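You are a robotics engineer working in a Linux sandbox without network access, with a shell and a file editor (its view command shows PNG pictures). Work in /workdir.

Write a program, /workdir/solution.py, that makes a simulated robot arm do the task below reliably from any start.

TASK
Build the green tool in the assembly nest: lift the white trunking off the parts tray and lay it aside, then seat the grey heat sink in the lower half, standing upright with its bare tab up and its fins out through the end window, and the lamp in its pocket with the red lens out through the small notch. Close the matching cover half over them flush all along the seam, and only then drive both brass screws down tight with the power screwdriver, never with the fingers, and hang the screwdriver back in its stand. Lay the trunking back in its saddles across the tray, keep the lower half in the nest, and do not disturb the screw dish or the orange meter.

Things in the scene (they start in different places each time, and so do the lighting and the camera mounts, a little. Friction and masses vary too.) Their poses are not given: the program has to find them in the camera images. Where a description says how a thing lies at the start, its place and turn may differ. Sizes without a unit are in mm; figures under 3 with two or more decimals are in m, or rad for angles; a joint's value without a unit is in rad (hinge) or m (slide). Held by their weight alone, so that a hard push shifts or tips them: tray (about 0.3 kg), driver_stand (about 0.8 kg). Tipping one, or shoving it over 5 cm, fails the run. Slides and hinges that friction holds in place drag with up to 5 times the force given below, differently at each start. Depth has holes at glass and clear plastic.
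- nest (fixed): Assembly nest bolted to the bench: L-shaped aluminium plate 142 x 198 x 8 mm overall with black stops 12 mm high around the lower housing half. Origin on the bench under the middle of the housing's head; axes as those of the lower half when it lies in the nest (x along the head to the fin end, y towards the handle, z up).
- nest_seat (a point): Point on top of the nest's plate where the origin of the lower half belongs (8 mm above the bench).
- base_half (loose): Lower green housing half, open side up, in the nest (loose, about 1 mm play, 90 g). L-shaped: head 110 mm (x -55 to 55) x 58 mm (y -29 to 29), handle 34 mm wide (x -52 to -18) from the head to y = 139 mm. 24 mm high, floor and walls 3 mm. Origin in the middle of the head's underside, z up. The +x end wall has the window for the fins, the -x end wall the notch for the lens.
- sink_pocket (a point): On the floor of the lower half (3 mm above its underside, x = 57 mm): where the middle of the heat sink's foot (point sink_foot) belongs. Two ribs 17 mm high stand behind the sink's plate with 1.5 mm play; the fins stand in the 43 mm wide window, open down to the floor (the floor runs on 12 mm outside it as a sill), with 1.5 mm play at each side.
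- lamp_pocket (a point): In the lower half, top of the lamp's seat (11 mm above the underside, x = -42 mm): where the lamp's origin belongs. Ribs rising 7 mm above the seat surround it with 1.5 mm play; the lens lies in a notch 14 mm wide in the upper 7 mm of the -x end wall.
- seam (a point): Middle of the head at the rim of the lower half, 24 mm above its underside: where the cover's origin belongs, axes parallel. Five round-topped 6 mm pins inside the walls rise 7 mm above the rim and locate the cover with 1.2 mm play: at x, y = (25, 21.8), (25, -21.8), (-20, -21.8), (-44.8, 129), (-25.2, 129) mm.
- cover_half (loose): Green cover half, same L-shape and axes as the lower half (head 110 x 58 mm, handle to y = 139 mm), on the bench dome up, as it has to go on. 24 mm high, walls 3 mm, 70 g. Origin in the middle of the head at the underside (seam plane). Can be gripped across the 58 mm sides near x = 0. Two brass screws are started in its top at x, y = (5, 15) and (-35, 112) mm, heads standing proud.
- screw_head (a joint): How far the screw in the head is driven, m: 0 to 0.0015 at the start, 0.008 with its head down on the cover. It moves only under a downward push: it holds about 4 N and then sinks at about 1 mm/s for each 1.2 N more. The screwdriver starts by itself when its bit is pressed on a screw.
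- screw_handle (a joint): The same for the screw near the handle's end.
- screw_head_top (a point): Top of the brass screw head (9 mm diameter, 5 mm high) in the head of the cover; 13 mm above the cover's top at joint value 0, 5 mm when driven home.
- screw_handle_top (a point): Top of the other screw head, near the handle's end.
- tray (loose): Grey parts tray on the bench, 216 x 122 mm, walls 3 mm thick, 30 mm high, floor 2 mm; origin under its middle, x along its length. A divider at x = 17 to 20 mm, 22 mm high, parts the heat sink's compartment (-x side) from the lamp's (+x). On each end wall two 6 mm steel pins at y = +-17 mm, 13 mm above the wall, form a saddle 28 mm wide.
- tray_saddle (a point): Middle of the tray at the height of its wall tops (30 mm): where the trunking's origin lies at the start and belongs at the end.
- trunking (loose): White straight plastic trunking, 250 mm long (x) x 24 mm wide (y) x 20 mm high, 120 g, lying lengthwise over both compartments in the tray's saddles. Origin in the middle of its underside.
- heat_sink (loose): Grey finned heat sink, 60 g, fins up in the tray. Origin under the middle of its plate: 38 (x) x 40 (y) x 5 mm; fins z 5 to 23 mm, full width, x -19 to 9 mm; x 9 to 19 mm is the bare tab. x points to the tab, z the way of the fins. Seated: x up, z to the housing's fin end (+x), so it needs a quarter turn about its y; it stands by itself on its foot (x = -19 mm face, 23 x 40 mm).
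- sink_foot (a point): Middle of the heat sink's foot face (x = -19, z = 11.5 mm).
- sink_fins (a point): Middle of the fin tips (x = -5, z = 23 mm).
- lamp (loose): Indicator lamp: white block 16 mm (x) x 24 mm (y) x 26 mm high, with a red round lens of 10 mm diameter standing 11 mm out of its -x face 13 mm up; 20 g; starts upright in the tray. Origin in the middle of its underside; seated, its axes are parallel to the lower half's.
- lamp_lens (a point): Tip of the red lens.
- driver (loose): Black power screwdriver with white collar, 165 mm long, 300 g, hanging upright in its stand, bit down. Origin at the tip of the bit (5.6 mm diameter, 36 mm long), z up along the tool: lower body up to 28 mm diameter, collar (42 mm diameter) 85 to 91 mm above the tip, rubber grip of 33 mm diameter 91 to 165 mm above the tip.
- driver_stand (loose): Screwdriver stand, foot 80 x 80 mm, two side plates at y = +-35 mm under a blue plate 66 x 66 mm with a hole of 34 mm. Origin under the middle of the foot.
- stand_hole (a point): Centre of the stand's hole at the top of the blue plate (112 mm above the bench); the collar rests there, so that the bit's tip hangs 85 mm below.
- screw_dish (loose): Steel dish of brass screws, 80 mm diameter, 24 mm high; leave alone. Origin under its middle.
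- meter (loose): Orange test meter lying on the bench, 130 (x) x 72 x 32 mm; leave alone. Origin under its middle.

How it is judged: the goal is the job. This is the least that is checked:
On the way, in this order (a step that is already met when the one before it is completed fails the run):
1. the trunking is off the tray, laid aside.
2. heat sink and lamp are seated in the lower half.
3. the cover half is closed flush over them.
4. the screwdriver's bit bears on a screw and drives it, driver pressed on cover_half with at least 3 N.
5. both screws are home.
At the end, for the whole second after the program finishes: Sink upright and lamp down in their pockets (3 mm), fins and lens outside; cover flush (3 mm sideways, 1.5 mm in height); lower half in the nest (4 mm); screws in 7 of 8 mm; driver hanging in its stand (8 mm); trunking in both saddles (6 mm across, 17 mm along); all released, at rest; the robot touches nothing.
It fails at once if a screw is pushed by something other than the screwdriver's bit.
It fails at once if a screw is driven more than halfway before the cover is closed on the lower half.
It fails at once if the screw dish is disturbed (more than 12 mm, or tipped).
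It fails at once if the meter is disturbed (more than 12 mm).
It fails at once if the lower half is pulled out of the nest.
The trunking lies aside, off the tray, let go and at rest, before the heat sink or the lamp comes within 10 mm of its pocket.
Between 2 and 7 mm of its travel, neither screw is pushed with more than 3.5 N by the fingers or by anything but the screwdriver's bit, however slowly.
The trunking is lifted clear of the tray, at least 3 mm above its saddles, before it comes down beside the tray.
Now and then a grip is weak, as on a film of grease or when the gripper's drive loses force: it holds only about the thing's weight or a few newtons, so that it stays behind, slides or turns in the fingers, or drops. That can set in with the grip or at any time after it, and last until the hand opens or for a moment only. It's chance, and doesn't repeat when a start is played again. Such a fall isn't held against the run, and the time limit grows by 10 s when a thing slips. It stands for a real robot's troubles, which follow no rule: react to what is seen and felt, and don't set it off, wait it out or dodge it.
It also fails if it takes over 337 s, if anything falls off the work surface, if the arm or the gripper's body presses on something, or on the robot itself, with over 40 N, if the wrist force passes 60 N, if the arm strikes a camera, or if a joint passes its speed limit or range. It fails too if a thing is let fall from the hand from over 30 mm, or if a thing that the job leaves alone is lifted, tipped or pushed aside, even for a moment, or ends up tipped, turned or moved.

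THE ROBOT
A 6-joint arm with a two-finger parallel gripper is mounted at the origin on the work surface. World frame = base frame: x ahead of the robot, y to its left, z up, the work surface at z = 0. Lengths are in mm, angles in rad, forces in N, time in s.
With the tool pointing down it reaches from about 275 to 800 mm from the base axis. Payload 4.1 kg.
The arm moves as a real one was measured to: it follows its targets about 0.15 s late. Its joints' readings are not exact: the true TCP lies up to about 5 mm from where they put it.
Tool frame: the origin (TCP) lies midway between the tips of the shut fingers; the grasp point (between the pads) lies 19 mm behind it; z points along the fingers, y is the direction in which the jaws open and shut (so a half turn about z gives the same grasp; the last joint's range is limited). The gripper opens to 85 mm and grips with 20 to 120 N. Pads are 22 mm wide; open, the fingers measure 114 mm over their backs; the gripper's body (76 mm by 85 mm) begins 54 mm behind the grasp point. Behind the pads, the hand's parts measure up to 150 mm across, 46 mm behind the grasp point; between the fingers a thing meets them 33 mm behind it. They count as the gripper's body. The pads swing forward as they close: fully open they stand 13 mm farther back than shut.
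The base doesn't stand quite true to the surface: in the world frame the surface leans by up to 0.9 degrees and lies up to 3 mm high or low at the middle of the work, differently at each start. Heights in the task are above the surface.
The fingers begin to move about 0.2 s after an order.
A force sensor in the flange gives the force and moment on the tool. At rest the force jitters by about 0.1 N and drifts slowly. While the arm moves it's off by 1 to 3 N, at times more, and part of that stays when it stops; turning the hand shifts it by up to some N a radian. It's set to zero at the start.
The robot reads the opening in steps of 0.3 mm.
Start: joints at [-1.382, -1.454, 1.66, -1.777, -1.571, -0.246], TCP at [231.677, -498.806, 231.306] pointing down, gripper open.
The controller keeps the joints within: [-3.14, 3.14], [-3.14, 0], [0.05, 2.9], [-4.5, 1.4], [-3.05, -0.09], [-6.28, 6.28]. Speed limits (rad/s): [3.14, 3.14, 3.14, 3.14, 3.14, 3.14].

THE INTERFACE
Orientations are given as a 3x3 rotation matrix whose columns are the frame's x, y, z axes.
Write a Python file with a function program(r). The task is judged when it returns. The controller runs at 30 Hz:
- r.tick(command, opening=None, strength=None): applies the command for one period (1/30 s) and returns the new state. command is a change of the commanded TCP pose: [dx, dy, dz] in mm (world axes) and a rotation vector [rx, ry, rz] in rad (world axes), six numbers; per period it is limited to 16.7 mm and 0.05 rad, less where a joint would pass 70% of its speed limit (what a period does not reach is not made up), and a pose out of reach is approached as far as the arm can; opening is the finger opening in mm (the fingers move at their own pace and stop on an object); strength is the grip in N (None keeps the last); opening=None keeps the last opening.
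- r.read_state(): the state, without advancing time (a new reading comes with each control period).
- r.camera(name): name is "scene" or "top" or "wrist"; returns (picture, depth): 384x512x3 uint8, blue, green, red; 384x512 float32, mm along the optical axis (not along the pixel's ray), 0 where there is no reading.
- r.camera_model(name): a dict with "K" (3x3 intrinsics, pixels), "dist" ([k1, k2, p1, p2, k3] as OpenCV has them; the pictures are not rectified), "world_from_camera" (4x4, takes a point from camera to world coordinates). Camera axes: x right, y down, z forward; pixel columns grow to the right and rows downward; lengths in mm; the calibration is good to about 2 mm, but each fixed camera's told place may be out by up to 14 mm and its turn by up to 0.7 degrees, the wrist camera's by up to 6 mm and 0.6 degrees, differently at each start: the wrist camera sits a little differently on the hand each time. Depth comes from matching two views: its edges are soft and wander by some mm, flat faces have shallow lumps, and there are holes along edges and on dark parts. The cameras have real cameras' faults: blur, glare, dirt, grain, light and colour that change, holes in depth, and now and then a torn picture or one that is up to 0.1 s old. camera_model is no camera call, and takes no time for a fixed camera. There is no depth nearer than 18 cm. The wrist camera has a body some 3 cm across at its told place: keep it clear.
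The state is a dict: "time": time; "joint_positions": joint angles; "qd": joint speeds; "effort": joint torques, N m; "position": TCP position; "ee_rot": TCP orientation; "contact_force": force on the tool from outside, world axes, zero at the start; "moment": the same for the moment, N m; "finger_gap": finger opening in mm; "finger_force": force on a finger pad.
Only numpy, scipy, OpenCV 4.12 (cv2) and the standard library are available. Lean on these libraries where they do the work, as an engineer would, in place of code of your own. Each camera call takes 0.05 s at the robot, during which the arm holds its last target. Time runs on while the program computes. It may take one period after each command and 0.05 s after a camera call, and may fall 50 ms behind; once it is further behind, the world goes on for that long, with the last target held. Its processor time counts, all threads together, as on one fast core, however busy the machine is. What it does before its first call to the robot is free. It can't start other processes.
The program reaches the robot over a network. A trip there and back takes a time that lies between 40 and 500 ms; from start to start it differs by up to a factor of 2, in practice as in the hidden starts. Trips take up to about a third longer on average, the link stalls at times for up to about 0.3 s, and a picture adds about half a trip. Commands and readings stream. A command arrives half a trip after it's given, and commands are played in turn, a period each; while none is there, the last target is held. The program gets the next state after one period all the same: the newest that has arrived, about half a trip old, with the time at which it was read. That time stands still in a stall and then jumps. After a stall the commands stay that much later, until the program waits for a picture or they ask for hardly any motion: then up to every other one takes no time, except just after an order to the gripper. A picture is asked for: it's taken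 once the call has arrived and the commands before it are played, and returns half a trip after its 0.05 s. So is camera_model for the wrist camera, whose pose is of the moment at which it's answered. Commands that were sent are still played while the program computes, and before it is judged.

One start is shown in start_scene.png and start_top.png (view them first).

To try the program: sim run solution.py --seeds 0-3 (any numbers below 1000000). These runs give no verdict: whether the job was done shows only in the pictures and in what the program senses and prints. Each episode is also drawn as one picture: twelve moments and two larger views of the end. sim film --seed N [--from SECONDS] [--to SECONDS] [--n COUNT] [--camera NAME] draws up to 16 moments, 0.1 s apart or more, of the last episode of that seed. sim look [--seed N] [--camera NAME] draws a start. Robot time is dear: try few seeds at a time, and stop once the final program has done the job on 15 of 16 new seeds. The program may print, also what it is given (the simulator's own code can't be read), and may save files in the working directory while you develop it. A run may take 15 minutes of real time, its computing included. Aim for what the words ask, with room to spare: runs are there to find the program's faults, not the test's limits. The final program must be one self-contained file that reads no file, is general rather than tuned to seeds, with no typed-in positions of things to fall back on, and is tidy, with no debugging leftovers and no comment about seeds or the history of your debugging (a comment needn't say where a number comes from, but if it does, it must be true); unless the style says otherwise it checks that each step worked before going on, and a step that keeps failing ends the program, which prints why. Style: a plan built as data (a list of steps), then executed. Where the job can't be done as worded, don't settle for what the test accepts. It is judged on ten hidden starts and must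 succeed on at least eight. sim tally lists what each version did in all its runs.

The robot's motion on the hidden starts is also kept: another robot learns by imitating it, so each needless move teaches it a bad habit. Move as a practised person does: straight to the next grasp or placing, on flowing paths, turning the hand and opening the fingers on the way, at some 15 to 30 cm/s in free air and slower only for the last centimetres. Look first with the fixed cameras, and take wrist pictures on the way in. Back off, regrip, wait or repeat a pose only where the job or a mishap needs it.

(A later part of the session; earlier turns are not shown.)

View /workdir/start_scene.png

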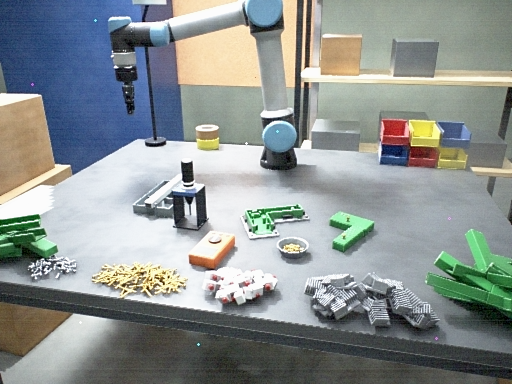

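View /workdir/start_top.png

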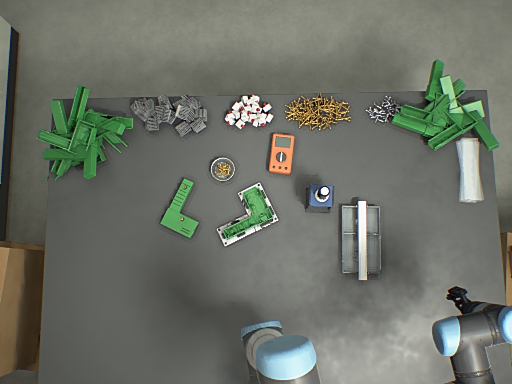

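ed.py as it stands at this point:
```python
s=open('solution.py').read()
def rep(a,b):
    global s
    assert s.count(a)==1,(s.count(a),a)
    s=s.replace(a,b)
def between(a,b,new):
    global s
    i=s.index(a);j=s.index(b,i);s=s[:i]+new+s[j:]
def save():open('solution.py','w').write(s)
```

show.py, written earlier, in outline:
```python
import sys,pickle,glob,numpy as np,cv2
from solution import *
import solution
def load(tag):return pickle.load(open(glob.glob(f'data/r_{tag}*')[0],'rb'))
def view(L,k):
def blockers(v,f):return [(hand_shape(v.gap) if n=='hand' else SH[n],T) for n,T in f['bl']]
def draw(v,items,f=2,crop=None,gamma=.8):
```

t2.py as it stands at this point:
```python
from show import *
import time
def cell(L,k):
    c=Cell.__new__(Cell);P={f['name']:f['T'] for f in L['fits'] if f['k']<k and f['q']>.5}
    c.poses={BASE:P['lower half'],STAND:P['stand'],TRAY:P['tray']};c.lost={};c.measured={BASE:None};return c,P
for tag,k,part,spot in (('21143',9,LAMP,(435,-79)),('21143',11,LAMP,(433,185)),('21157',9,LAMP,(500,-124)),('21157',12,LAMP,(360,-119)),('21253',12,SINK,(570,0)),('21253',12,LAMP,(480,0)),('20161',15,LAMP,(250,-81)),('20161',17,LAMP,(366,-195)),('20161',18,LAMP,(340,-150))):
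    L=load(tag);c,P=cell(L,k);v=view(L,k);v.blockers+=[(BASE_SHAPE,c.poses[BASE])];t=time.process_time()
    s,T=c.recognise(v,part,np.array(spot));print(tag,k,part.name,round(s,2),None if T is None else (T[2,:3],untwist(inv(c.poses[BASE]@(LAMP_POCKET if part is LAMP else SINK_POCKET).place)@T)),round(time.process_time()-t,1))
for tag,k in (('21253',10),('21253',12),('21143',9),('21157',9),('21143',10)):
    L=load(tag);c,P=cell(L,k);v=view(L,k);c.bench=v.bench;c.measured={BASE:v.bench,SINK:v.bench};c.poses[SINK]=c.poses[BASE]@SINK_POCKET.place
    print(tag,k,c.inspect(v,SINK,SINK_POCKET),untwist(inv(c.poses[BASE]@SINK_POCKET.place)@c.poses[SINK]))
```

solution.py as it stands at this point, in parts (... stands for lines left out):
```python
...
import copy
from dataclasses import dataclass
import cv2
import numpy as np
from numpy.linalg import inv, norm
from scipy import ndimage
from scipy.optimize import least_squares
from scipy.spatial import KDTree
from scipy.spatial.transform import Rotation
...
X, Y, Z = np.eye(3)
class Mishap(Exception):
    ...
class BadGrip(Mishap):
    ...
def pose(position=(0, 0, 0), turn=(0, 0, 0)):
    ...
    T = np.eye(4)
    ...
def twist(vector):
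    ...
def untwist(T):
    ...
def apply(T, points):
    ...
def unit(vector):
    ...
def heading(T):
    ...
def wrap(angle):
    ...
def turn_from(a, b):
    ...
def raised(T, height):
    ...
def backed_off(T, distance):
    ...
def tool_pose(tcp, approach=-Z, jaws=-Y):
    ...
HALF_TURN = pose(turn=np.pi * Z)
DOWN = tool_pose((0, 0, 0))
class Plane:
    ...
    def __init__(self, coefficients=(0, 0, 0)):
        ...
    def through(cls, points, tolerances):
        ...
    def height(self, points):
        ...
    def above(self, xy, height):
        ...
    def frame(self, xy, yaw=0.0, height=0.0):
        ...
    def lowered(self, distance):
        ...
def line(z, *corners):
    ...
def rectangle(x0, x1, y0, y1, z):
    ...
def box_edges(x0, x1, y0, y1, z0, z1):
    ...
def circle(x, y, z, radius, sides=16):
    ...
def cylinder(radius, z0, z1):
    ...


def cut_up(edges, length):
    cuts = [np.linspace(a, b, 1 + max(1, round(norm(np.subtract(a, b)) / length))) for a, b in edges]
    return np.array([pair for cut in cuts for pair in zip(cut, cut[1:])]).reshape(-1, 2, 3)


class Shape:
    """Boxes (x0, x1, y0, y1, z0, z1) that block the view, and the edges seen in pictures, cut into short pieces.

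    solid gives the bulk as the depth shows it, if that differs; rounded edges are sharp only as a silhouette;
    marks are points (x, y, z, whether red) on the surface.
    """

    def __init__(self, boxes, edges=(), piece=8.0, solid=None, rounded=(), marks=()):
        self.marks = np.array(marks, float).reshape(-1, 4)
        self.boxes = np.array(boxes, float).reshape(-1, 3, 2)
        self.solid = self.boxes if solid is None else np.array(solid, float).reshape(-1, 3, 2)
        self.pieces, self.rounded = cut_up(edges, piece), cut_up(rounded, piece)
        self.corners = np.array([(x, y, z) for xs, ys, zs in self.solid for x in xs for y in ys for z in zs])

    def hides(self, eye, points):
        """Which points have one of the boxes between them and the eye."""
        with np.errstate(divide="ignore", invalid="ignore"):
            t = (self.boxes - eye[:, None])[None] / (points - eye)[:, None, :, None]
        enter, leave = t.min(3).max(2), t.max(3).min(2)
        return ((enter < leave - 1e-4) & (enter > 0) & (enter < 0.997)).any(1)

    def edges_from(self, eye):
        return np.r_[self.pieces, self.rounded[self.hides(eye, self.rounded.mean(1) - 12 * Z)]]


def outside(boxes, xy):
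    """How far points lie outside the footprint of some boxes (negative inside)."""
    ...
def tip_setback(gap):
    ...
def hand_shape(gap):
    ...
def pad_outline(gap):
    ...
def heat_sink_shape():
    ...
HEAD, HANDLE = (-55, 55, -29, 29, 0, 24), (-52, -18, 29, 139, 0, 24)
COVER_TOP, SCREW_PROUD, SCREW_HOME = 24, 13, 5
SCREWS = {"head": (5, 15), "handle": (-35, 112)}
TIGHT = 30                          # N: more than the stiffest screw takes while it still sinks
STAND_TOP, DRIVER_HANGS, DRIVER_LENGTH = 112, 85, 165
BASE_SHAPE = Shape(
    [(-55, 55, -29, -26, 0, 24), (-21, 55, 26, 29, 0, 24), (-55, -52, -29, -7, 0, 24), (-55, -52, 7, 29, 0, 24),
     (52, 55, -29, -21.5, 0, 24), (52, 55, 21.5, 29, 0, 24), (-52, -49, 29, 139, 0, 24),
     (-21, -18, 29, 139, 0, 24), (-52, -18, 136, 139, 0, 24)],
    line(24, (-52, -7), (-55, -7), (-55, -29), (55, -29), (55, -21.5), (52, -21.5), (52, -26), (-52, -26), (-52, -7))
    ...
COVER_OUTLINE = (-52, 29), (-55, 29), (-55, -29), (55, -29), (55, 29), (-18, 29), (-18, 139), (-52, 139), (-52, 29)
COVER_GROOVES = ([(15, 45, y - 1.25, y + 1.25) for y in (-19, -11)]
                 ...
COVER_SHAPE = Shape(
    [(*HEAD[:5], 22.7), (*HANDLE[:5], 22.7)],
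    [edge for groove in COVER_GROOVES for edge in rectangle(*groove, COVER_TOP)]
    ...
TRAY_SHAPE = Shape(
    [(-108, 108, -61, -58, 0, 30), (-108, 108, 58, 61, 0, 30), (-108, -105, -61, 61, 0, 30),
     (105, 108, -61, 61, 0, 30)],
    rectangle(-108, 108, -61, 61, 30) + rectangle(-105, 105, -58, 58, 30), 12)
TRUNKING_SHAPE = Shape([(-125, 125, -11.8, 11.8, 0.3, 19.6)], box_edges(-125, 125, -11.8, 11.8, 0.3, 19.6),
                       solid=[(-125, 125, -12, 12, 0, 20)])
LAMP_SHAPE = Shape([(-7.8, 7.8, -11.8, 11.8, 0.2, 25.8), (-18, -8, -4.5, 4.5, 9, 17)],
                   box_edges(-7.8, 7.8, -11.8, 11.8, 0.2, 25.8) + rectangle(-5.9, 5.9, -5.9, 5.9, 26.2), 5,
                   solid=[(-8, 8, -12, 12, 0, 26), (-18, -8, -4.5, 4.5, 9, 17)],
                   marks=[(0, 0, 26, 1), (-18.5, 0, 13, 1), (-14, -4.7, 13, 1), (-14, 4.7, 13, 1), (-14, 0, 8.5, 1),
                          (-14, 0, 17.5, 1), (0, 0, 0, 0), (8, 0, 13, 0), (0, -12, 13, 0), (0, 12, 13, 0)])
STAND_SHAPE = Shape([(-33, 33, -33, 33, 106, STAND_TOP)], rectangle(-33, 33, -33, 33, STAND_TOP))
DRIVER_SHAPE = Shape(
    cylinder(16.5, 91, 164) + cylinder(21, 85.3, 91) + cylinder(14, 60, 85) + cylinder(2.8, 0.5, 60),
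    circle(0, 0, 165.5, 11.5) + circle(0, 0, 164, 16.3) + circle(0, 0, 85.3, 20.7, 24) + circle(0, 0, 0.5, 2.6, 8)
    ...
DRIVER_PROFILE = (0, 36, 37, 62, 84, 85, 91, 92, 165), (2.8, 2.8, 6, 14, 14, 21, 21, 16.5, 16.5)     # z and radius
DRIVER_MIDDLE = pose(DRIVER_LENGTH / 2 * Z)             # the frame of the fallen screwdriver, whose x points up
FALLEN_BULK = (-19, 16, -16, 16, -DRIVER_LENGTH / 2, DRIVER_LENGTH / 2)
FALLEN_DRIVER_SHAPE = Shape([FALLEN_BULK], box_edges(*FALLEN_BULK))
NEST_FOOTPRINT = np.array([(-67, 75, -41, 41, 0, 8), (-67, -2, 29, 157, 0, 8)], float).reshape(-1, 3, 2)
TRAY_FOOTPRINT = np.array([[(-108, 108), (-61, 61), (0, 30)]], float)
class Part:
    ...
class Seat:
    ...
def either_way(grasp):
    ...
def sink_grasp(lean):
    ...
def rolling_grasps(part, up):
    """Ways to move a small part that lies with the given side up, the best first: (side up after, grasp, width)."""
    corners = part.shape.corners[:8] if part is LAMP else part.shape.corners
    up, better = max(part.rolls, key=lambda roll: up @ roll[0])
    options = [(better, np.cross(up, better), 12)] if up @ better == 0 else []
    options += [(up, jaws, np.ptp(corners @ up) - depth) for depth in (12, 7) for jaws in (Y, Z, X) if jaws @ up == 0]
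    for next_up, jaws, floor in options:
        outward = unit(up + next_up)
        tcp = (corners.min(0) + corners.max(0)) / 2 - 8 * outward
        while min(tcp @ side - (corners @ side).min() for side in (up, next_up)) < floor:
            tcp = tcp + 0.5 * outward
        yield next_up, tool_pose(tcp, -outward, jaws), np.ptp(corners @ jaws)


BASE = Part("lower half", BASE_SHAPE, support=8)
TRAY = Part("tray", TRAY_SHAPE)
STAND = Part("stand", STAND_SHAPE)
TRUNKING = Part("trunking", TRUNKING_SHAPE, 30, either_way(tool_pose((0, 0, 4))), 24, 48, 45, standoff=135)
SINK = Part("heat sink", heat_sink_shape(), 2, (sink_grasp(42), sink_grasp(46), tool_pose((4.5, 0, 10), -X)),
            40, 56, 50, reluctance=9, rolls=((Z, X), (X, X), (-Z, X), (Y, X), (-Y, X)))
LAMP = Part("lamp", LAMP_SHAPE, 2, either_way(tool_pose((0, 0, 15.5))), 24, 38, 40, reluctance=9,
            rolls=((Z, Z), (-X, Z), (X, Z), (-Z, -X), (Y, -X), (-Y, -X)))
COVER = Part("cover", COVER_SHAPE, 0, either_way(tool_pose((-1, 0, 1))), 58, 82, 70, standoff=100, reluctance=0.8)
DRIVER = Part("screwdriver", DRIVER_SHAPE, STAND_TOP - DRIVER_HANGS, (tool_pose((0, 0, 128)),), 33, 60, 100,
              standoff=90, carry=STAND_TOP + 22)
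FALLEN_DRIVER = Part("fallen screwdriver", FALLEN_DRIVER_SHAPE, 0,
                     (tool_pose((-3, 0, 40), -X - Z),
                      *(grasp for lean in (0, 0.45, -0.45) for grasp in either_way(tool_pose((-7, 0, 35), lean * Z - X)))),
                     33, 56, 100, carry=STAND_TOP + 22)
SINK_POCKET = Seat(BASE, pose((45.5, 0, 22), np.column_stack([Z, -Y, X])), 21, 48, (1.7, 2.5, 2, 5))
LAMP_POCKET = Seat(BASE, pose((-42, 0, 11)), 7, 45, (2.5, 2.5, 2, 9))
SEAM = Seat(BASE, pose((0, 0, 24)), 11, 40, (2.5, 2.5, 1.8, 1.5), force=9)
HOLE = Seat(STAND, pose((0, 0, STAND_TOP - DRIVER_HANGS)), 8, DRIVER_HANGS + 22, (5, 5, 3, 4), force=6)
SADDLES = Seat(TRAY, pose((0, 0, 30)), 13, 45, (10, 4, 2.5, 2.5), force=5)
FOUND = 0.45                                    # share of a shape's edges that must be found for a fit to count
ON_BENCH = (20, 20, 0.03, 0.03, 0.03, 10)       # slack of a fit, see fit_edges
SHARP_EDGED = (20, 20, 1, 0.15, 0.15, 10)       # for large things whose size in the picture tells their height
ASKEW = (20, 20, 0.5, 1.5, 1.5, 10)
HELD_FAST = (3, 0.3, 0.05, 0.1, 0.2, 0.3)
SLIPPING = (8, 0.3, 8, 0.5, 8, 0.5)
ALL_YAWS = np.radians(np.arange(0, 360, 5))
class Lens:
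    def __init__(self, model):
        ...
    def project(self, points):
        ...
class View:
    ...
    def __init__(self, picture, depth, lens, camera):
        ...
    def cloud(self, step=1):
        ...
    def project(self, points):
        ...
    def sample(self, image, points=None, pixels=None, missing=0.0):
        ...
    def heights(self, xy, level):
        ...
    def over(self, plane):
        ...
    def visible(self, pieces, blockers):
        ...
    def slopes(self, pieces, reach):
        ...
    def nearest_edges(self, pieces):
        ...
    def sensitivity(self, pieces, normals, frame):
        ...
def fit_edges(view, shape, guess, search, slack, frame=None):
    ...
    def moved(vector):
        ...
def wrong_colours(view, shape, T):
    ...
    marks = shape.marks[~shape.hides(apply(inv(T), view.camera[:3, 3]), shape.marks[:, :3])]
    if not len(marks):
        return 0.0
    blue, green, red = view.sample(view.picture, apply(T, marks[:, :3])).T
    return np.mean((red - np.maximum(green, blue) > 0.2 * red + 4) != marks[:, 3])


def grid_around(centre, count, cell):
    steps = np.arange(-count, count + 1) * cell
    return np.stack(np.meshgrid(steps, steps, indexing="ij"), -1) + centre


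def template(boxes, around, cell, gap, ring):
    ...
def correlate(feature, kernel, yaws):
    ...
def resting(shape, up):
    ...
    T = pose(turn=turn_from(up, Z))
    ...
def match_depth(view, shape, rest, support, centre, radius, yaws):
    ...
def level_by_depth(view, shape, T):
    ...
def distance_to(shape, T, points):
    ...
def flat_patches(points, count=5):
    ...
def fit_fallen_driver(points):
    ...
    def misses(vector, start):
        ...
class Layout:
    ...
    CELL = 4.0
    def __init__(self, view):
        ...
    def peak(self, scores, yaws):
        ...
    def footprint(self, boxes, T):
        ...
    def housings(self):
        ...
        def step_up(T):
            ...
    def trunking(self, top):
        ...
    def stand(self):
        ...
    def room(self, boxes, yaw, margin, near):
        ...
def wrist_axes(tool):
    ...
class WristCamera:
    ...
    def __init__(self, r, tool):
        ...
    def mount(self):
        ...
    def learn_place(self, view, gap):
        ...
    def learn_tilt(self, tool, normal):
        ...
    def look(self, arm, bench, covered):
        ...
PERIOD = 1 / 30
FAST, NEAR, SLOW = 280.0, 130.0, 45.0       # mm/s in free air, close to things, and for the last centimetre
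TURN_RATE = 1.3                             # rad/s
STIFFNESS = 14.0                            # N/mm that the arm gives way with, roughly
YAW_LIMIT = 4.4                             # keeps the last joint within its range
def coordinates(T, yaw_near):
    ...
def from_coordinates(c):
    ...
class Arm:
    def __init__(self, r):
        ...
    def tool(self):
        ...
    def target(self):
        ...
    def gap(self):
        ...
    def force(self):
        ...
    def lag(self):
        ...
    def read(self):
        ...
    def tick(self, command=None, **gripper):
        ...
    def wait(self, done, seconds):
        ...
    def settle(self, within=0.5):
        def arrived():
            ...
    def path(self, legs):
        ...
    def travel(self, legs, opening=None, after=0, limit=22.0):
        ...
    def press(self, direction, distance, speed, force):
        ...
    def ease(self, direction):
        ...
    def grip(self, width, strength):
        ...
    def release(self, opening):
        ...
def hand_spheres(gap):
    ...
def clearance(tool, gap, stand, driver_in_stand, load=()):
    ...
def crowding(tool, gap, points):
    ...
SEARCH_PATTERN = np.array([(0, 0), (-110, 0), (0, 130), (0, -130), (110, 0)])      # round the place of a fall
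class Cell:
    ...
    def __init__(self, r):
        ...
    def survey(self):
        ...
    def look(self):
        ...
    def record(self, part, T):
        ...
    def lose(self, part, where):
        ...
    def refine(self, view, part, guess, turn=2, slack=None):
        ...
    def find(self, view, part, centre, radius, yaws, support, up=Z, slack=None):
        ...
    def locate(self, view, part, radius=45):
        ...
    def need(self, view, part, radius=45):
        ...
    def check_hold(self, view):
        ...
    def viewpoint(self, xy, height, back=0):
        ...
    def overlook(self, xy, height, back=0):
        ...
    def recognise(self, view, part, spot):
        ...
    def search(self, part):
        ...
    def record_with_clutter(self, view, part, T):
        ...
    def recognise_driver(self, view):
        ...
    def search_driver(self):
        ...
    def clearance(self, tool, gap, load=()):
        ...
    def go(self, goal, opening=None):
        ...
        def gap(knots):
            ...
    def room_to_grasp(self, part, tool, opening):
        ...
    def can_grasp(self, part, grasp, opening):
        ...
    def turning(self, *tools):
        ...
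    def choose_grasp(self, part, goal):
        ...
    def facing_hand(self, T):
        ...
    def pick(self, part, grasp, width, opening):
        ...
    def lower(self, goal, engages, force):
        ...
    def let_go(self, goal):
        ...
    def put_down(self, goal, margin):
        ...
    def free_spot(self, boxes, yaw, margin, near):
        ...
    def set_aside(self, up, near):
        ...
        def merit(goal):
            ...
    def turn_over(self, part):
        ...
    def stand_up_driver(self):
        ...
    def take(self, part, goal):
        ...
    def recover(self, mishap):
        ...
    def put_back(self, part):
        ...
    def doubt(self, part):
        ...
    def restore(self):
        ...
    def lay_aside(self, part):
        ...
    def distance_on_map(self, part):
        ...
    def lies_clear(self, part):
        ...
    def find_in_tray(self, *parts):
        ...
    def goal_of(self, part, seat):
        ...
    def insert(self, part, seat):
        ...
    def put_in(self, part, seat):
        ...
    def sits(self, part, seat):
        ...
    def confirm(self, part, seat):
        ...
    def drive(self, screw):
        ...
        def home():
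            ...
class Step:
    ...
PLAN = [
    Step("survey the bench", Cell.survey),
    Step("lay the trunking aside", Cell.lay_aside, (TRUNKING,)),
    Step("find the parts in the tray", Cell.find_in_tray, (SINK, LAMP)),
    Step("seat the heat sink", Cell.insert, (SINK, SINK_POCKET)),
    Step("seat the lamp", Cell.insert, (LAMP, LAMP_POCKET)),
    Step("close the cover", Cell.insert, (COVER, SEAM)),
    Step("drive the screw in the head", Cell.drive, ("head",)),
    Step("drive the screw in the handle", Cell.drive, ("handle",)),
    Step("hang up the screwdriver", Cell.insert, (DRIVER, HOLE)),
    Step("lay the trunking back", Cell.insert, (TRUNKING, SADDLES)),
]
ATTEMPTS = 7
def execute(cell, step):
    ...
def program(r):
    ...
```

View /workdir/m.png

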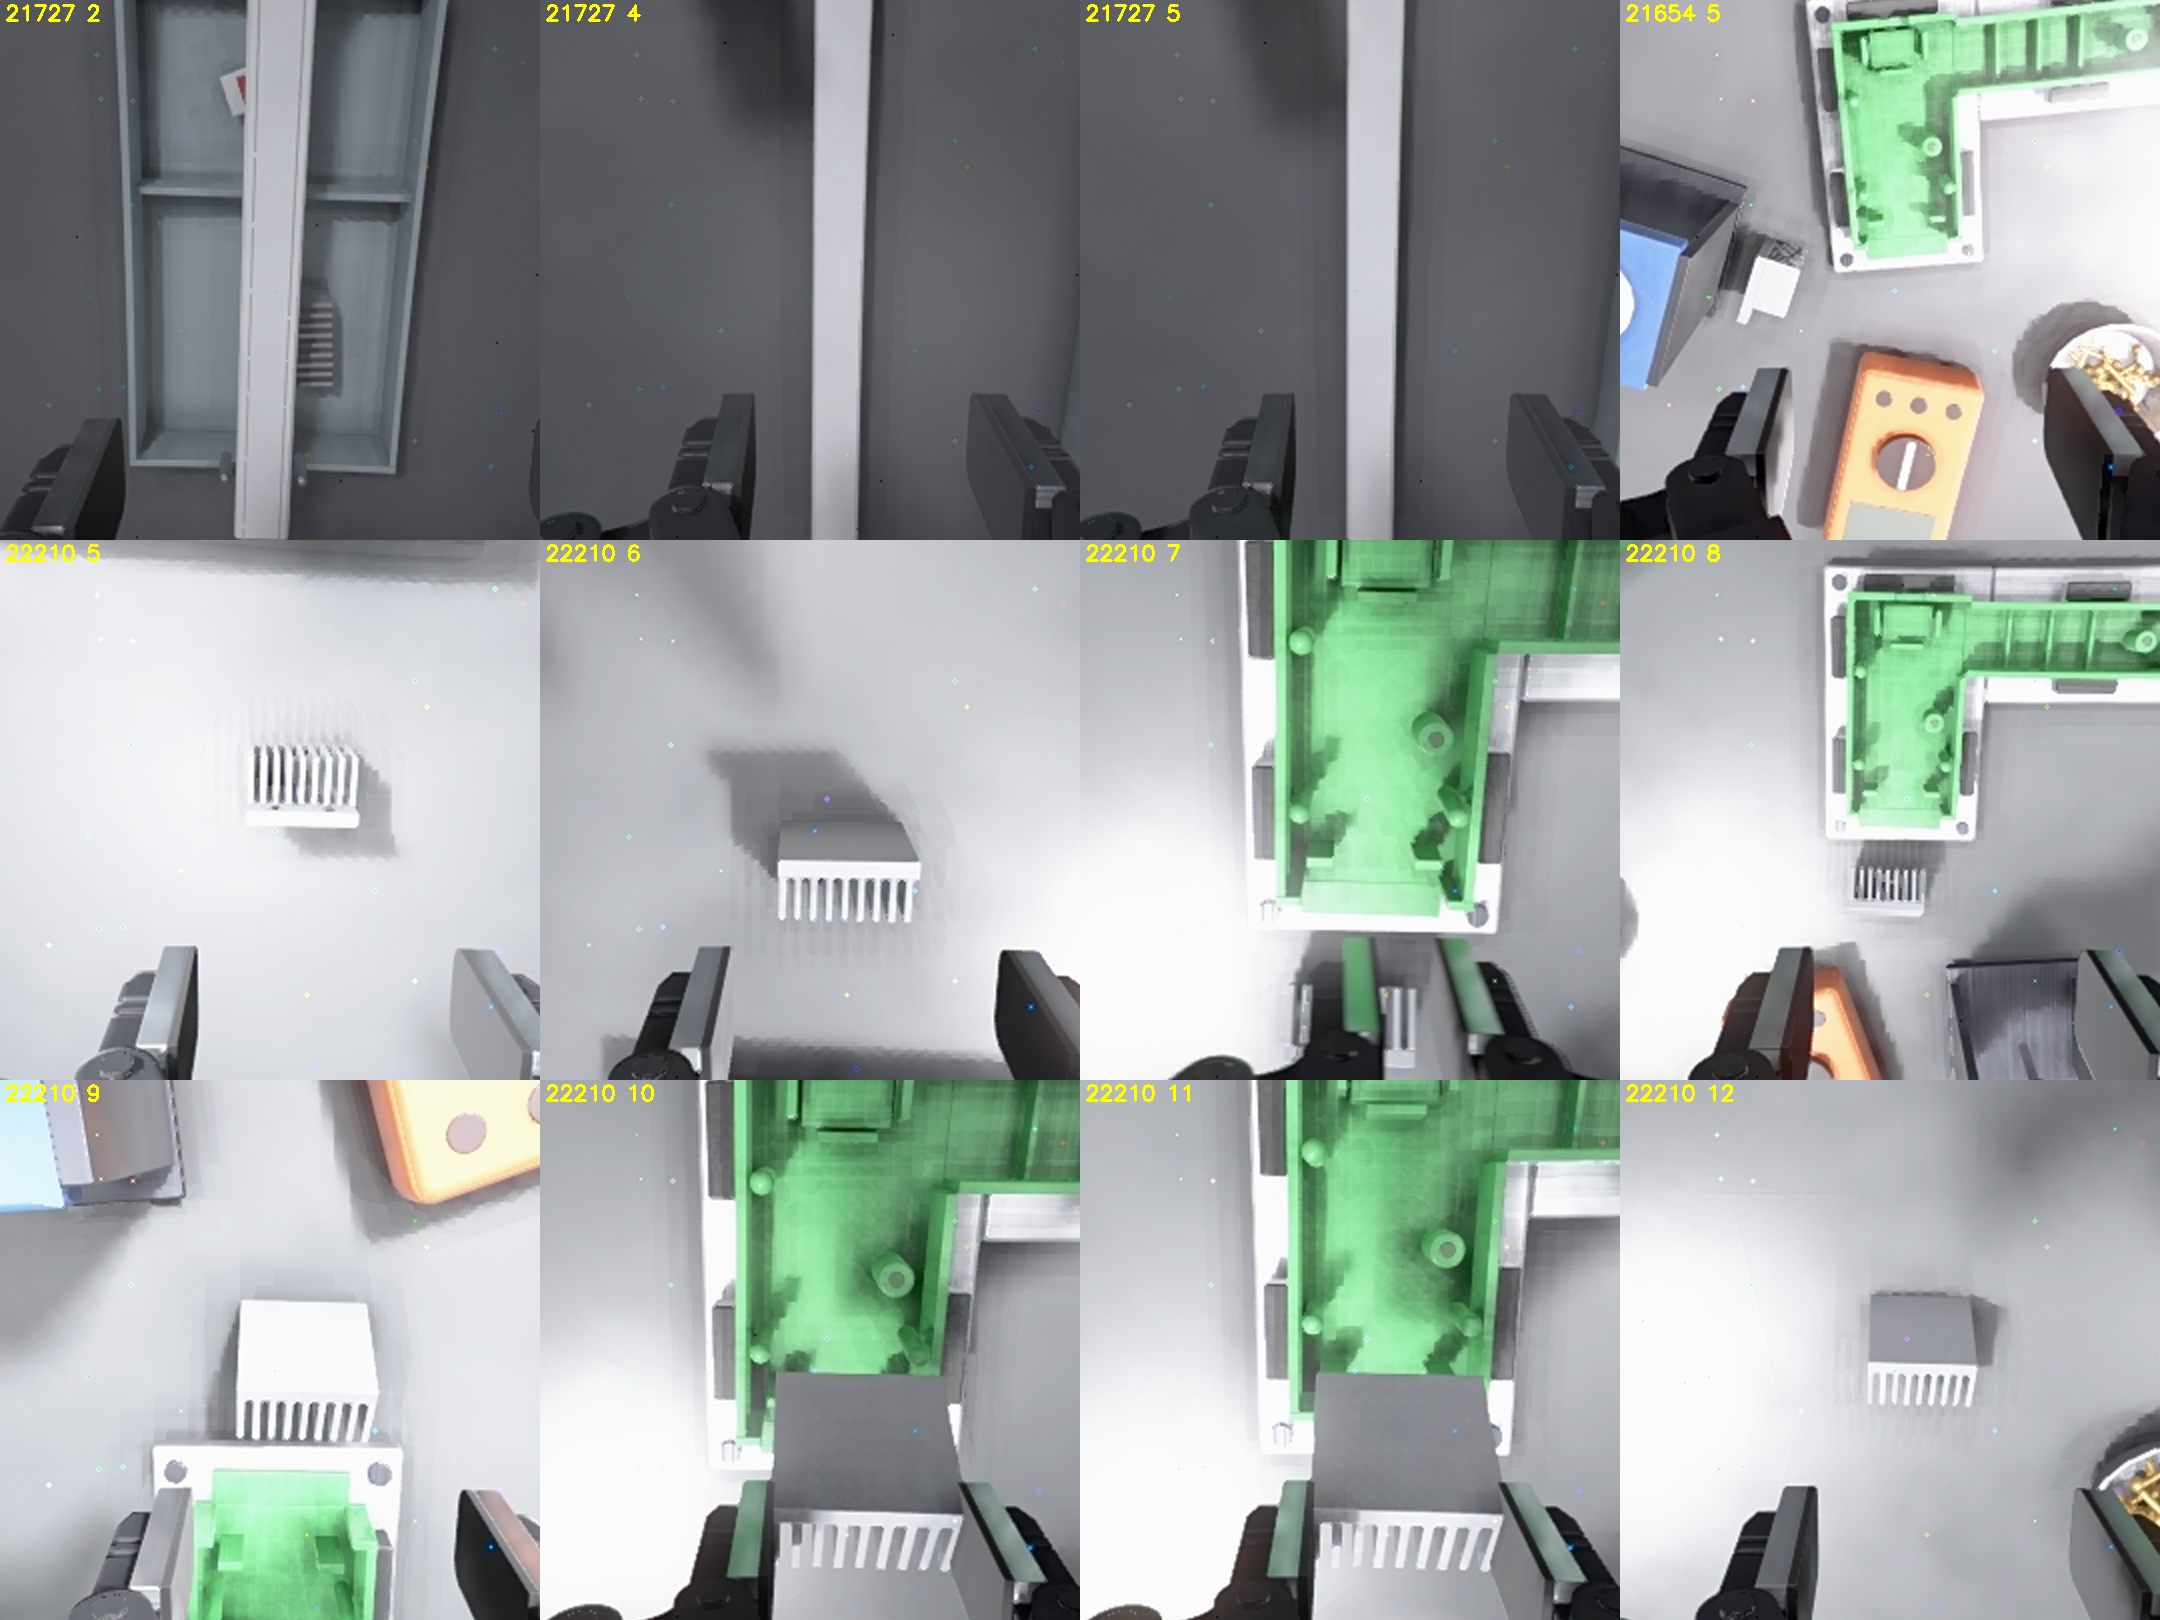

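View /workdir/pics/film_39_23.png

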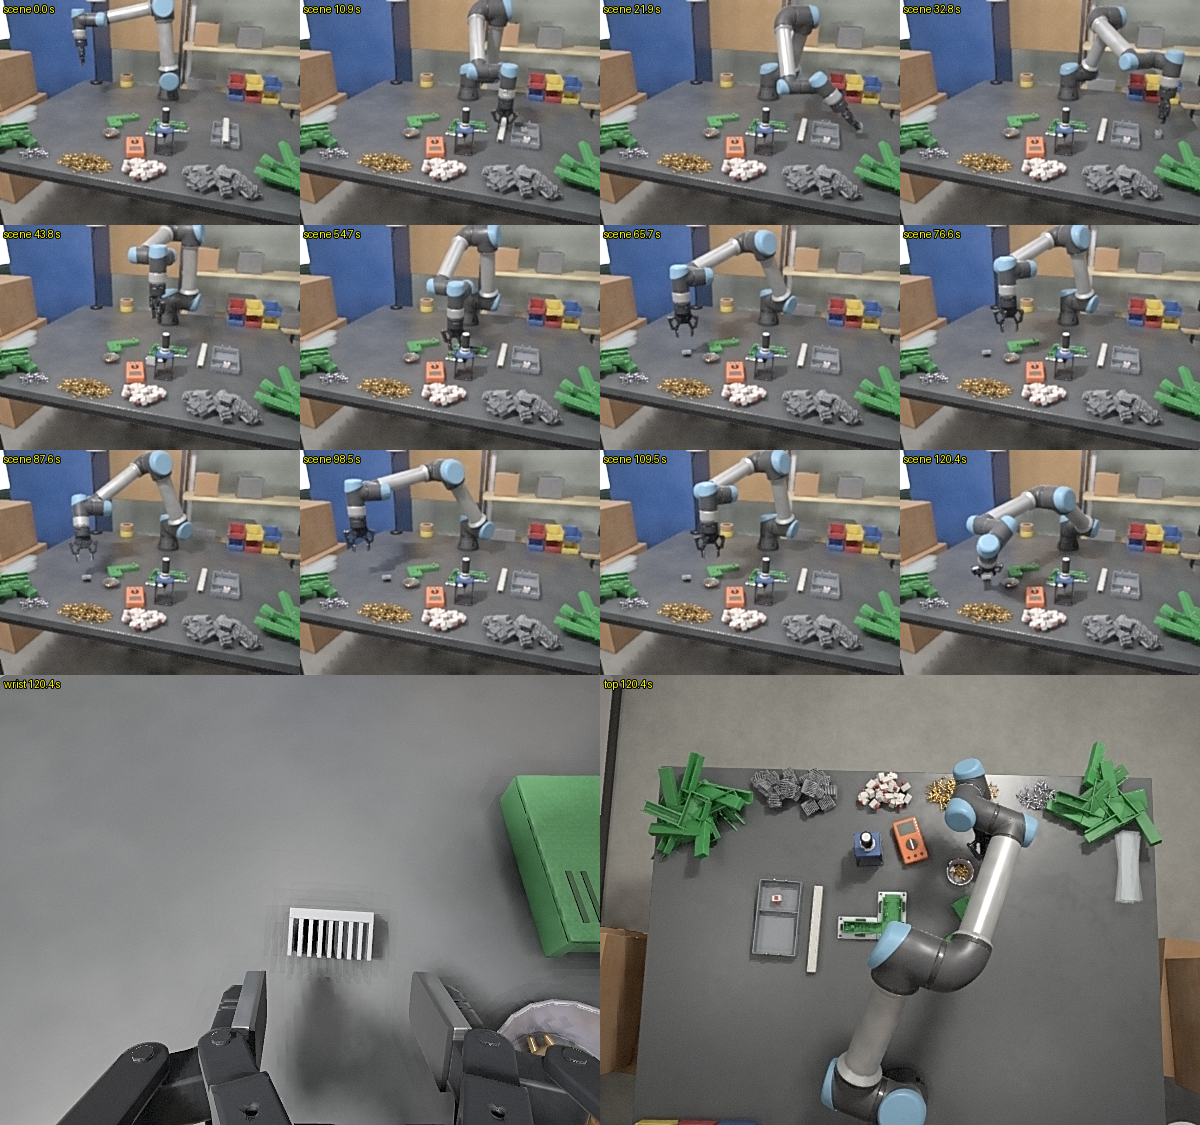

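```bash
cd /workdir && cat > e1.py <<'E'
from ed import *
rep("(-Z, X), (Y, X), (-Y, X)))","(-Z, X), (-X, -Z), (Y, X), (-Y, X)))")
between("    options = [(better, np.cross(up, better), 12)]","BASE = Part(",
'''    options = [(better, unit(up + better), np.cross(up, better), 12)] if up @ better == 0 else []
    options += [(up, unit(up + lean * np.cross(jaws, up)), jaws, max(np.ptp(corners @ up) - depth, 4 + 8 * abs(lean)))
                for lean in (0, 0.5, -0.5) for depth in (12, 7) for jaws in (Y, Z, X) if jaws @ up == 0]
    for next_up, outward, jaws, floor in options:
        tcp = (corners.min(0) + corners.max(0)) / 2 - 8 * outward
        while min(tcp @ side - (corners @ side).min() for side in (up, next_up)) < floor:
            tcp = tcp + 0.5 * outward
        yield next_up, tool_pose(tcp, -outward, jaws), np.ptp(corners @ jaws)


''')
between("    def hides(self, eye, points):","    def edges_from",
'''    def hides(self, eye, points):
        """Which points have one of the boxes between them and the eye."""
        return first_hit(self.boxes, eye, points) < 0.997

''')
rep('''class Shape:
''','''def first_hit(boxes, eye, points):
    """Where the rays from the eye (0) through the points (1) first meet one of the boxes; infinite if they miss."""
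    with np.errstate(divide="ignore", invalid="ignore"):
        t = (boxes - eye[:, None])[None] / (points - eye)[:, None, :, None]
    enter, leave = t.min(3).max(2), t.max(3).min(2)
    return np.where((enter < leave - 1e-4) & (enter > 0), enter, np.inf).min(1, initial=np.inf)


class Shape:
''')
rep('''def grid_around(centre''','''def depth_agreement(view, shape, T):
    """The share of the depth readings on a shape's bulk that lie where they should."""
    points, valid = view.cloud(2)
    pixels = view.project(apply(T, shape.corners)) / 2
    (left, top), (right, bottom) = np.maximum([pixels.min(0), pixels.max(0) + 1], 0).astype(int)
    window = np.s_[top:bottom, left:right]
    eye, points = apply(inv(T), view.camera[:3, 3]), apply(inv(T), points[window][valid[window]])
    misses = (first_hit(shape.solid, eye, points) - 1) * norm(points - eye, axis=1)
    return np.sum(abs(misses) < 3.5) / (np.isfinite(misses).sum() + 5)


def grid_around(centre''')
save()
E
python3 e1.py && cat > t2.py <<'E'
from show import *
import time,solution
def cell(L,k):
    c=Cell.__new__(Cell);P={f['name']:f['T'] for f in L['fits'] if f['k']<k and f['q']>.5}
    c.poses={BASE:P.get('lower half',pose((505,37,8))),STAND:P['stand'],TRAY:P['tray']};c.lost={};c.measured={BASE:None};return c,P
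R=[]
rf=Cell.refine
def refine(s,v,part,g,*a):
    T,q=rf(s,v,part,g,*a)
    if q>.45:R.append((q,depth_agreement(v,part.shape,T),wrong_colours(v,part.shape,T),T))
    return T,q
Cell.refine=refine
for tag,k,part,spot in (('22210',5,SINK,(452,536)),('22210',8,SINK,(550,40)),('22210',12,SINK,(630,-290)),('22210',15,SINK,(630,-290)),('22210',19,SINK,(700,-290)),('21654',5,SINK,(560,0)),('21157',9,LAMP,(500,-124)),('21143',9,LAMP,(435,-79)),('21253',12,SINK,(570,0)),('20161',17,LAMP,(366,-195)),('20161',18,LAMP,(340,-150)),('21253',12,COVER,(520,0))):
    L=load(tag);c,P=cell(L,k);v=view(L,k);v.blockers+=[(BASE_SHAPE,c.poses[BASE])];t=time.process_time();R.clear()
    if tag=='21654':spot=v.tool[:2,3]
    s,T=c.recognise(v,part,np.array(spot));print(tag,k,part.name,round(s,2),None if T is None else (T[2,:3],T[:3,3]),round(time.process_time()-t,1))
    for q,d,w,T in sorted(R,key=lambda r:-r[0]-r[1]+r[2]/2)[:4]:print('      ',np.round([q,d,w],2),T[2,:3],T[:3,3])
E
OMP_NUM_THREADS=1 OPENBLAS_NUM_THREADS=1 python3 t2.py
```

```text
22210 5 heat sink 1.27 (array([-1.  ,  0.01,  0.  ]), array([455.52, 533.72,  20.81])) 4.6
       [0.56 0.85 0.  ] [ 1.   -0.01  0.  ] [452.11 534.4   20.78]
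       [0.7  0.57 0.  ] [-1.    0.02 -0.01] [449.84 535.36   9.67]
       [0.65 0.4  0.  ] [-0.02  1.    0.  ] [451.1  514.88   9.32]
       [0.59 0.44 0.  ] [ 0.02 -0.04  1.  ] [450.35 530.3    4.82]
22210 8 heat sink 1.33 (array([-1.  ,  0.01, -0.01]), array([607.62,  29.04,  25.37])) 13.0
       [0.79 0.76 0.  ] [ 0.01 -1.   -0.03] [473.    58.81  -4.33]
       [0.76 0.66 0.  ] [-0.1   0.99 -0.08] [479.35 101.42  -4.17]
       [0.73 0.67 0.  ] [-0.03 -1.    0.02] [463.91  34.82   3.26]
       [0.59 0.78 0.  ] [ 0.02  1.   -0.03] [477.74  62.38  -4.47]
22210 12 heat sink 1.09 (array([-1.  , -0.02,  0.  ]), array([ 624.06, -294.64,   28.1 ])) 13.9
       [0.83 0.53 0.  ] [ 0.48 -0.88 -0.06] [ 646.01 -171.74    1.02]
       [0.66 0.49 0.  ] [-0.44  0.89 -0.13] [ 643.1  -179.05   -2.66]
       [0.59 0.48 0.  ] [-0.44 -0.88  0.18] [ 619.85 -179.36   -6.25]
       [0.58 0.48 0.  ] [ 0.3  -0.88  0.37] [ 644.84 -184.85   -5.02]
22210 15 heat sink 1.14 (array([-1.  , -0.02,  0.  ]), array([ 623.99, -294.28,   28.12])) 7.1
       [0.57 0.83 0.  ] [-0.45 -0.    0.89] [ 636.89 -286.81   14.72]
       [0.57 0.63 0.  ] [0.45 0.01 0.89] [ 629.14 -291.2    19.24]
       [0.6  0.39 0.  ] [1.   0.02 0.  ] [ 627.36 -292.16   28.13]
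       [0.54 0.24 0.  ] [-0.14 -0.31 -0.94] [ 624.   -145.39   23.22]
22210 19 heat sink 1.3 (array([-0.  , -0.02, -1.  ]), array([ 631.98, -288.5 ,   32.04])) 9.0
       [0.55 0.51 0.  ] [1.   0.02 0.01] [ 630.43 -289.03   28.03]
       [0.72 0.23 0.  ] [-0.   -0.02 -1.  ] [ 631.98 -288.5    32.04]
       [0.7  0.23 0.  ] [ 0.    0.02 -1.  ] [ 632.01 -288.56   32.04]
       [0.81 0.09 0.  ] [-0.91  0.03 -0.42] [ 623.57 -292.39   19.91]
21654 5 heat sink 1.57 (array([ 0.01, -1.  ,  0.01]), array([610.51, -29.71,  24.06])) 5.4
       [0.69 0.91 0.  ] [ 0.01 -1.    0.01] [610.51 -29.71  24.06]
       [0.51 0.86 0.  ] [ 0.01  1.   -0.01] [613.2   -6.97  24.35]
       [0.52 0.82 0.  ] [-0.01  1.    0.01] [600.09 -28.04  23.91]
       [0.46 0.84 0.  ] [-0.01 -1.   -0.01] [603.56  -5.54  24.21]
21157 9 lamp 1.15 (array([1.  , 0.  , 0.01]), array([ 503.52, -111.33,   35.01])) 14.0
       [0.84 0.63 0.  ] [ 1.    0.05 -0.01] [552.92 -54.96   8.15]
       [0.62 0.7  0.  ] [ 1.   -0.    0.06] [536.79 -60.76   7.98]
       [0.69 0.67 0.33] [ 1.    0.01 -0.06] [547.93 -36.77   7.94]
       [0.71 0.62 0.33] [ 1.   -0.03  0.01] [530.44 -43.25   7.96]
21143 9 lamp 1.54 (array([ 0.  , -0.03,  1.  ]), array([435.2 , -80.06,  22.39])) 14.9
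       [0.96 0.86 0.  ] [ 0.   -0.03  1.  ] [435.2  -80.06  22.39]
       [0.94 0.86 0.2 ] [ 0.    0.02 -1.  ] [435.27 -79.43  48.36]
       [0.91 0.78 0.33] [0.02 1.   0.02] [437.8  -67.93  36.19]
       [0.95 0.79 0.5 ] [ 0.02 -1.   -0.03] [432.66 -93.68  36.76]
21253 12 heat sink 1.56 (array([-1.  , -0.01, -0.  ]), array([569.75,  -0.14,  20.73])) 6.0
       [0.89 0.75 0.  ] [ 1.    0.01 -0.  ] [570.91   0.22  31.73]
       [0.89 0.52 0.  ] [-1.   -0.01 -0.  ] [569.75  -0.14  20.73]
       [0.73 0.55 0.  ] [-1.    0.01  0.  ] [593.97   5.14  20.71]
       [0.8  0.43 0.  ] [ 0.01 -1.   -0.  ] [572.57  -4.33  21.76]
20161 17 lamp 1.2 (array([ 0.  , -0.01, -1.  ]), array([ 319.64, -194.94,   30.31])) 6.5
       [0.63 0.89 0.  ] [ 0.   -0.01 -1.  ] [ 319.64 -194.94   30.31]
       [0.53 0.89 0.2 ] [0.   0.01 1.  ] [ 319.39 -195.25    4.31]
       [0.46 0.39 0.25] [ 1.    0.01 -0.01] [ 310.68 -196.94   22.38]
       [0.62 0.45 0.83] [-1.   -0.01  0.01] [ 315.52 -183.77   12.19]
20161 18 lamp 1.26 (array([-1.  ,  0.  ,  0.01]), array([ 333.51, -172.26,   12.29])) 5.2
       [0.74 0.95 0.2 ] [-1.    0.    0.01] [ 333.51 -172.26   12.29]
       [0.63 0.89 0.33] [-1.   -0.01  0.  ] [ 316.74 -176.92   12.35]
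       [0.81 0.75 0.5 ] [ 1.    0.03 -0.07] [ 322.17 -191.93   13.8 ]
       [0.67 0.88 0.5 ] [-1.    0.01 -0.  ] [ 339.56 -189.7    12.43]
21253 12 cover 1.45 (array([0.01, 0.05, 1.  ]), array([ 482.62, -154.06,    4.13])) 12.6
       [0.72 0.91 0.  ] [0.01 0.05 1.  ] [ 482.62 -154.06    4.13]
       [0.59 0.86 0.  ] [0.03 0.05 1.  ] [ 483.86 -154.97    5.22]
```

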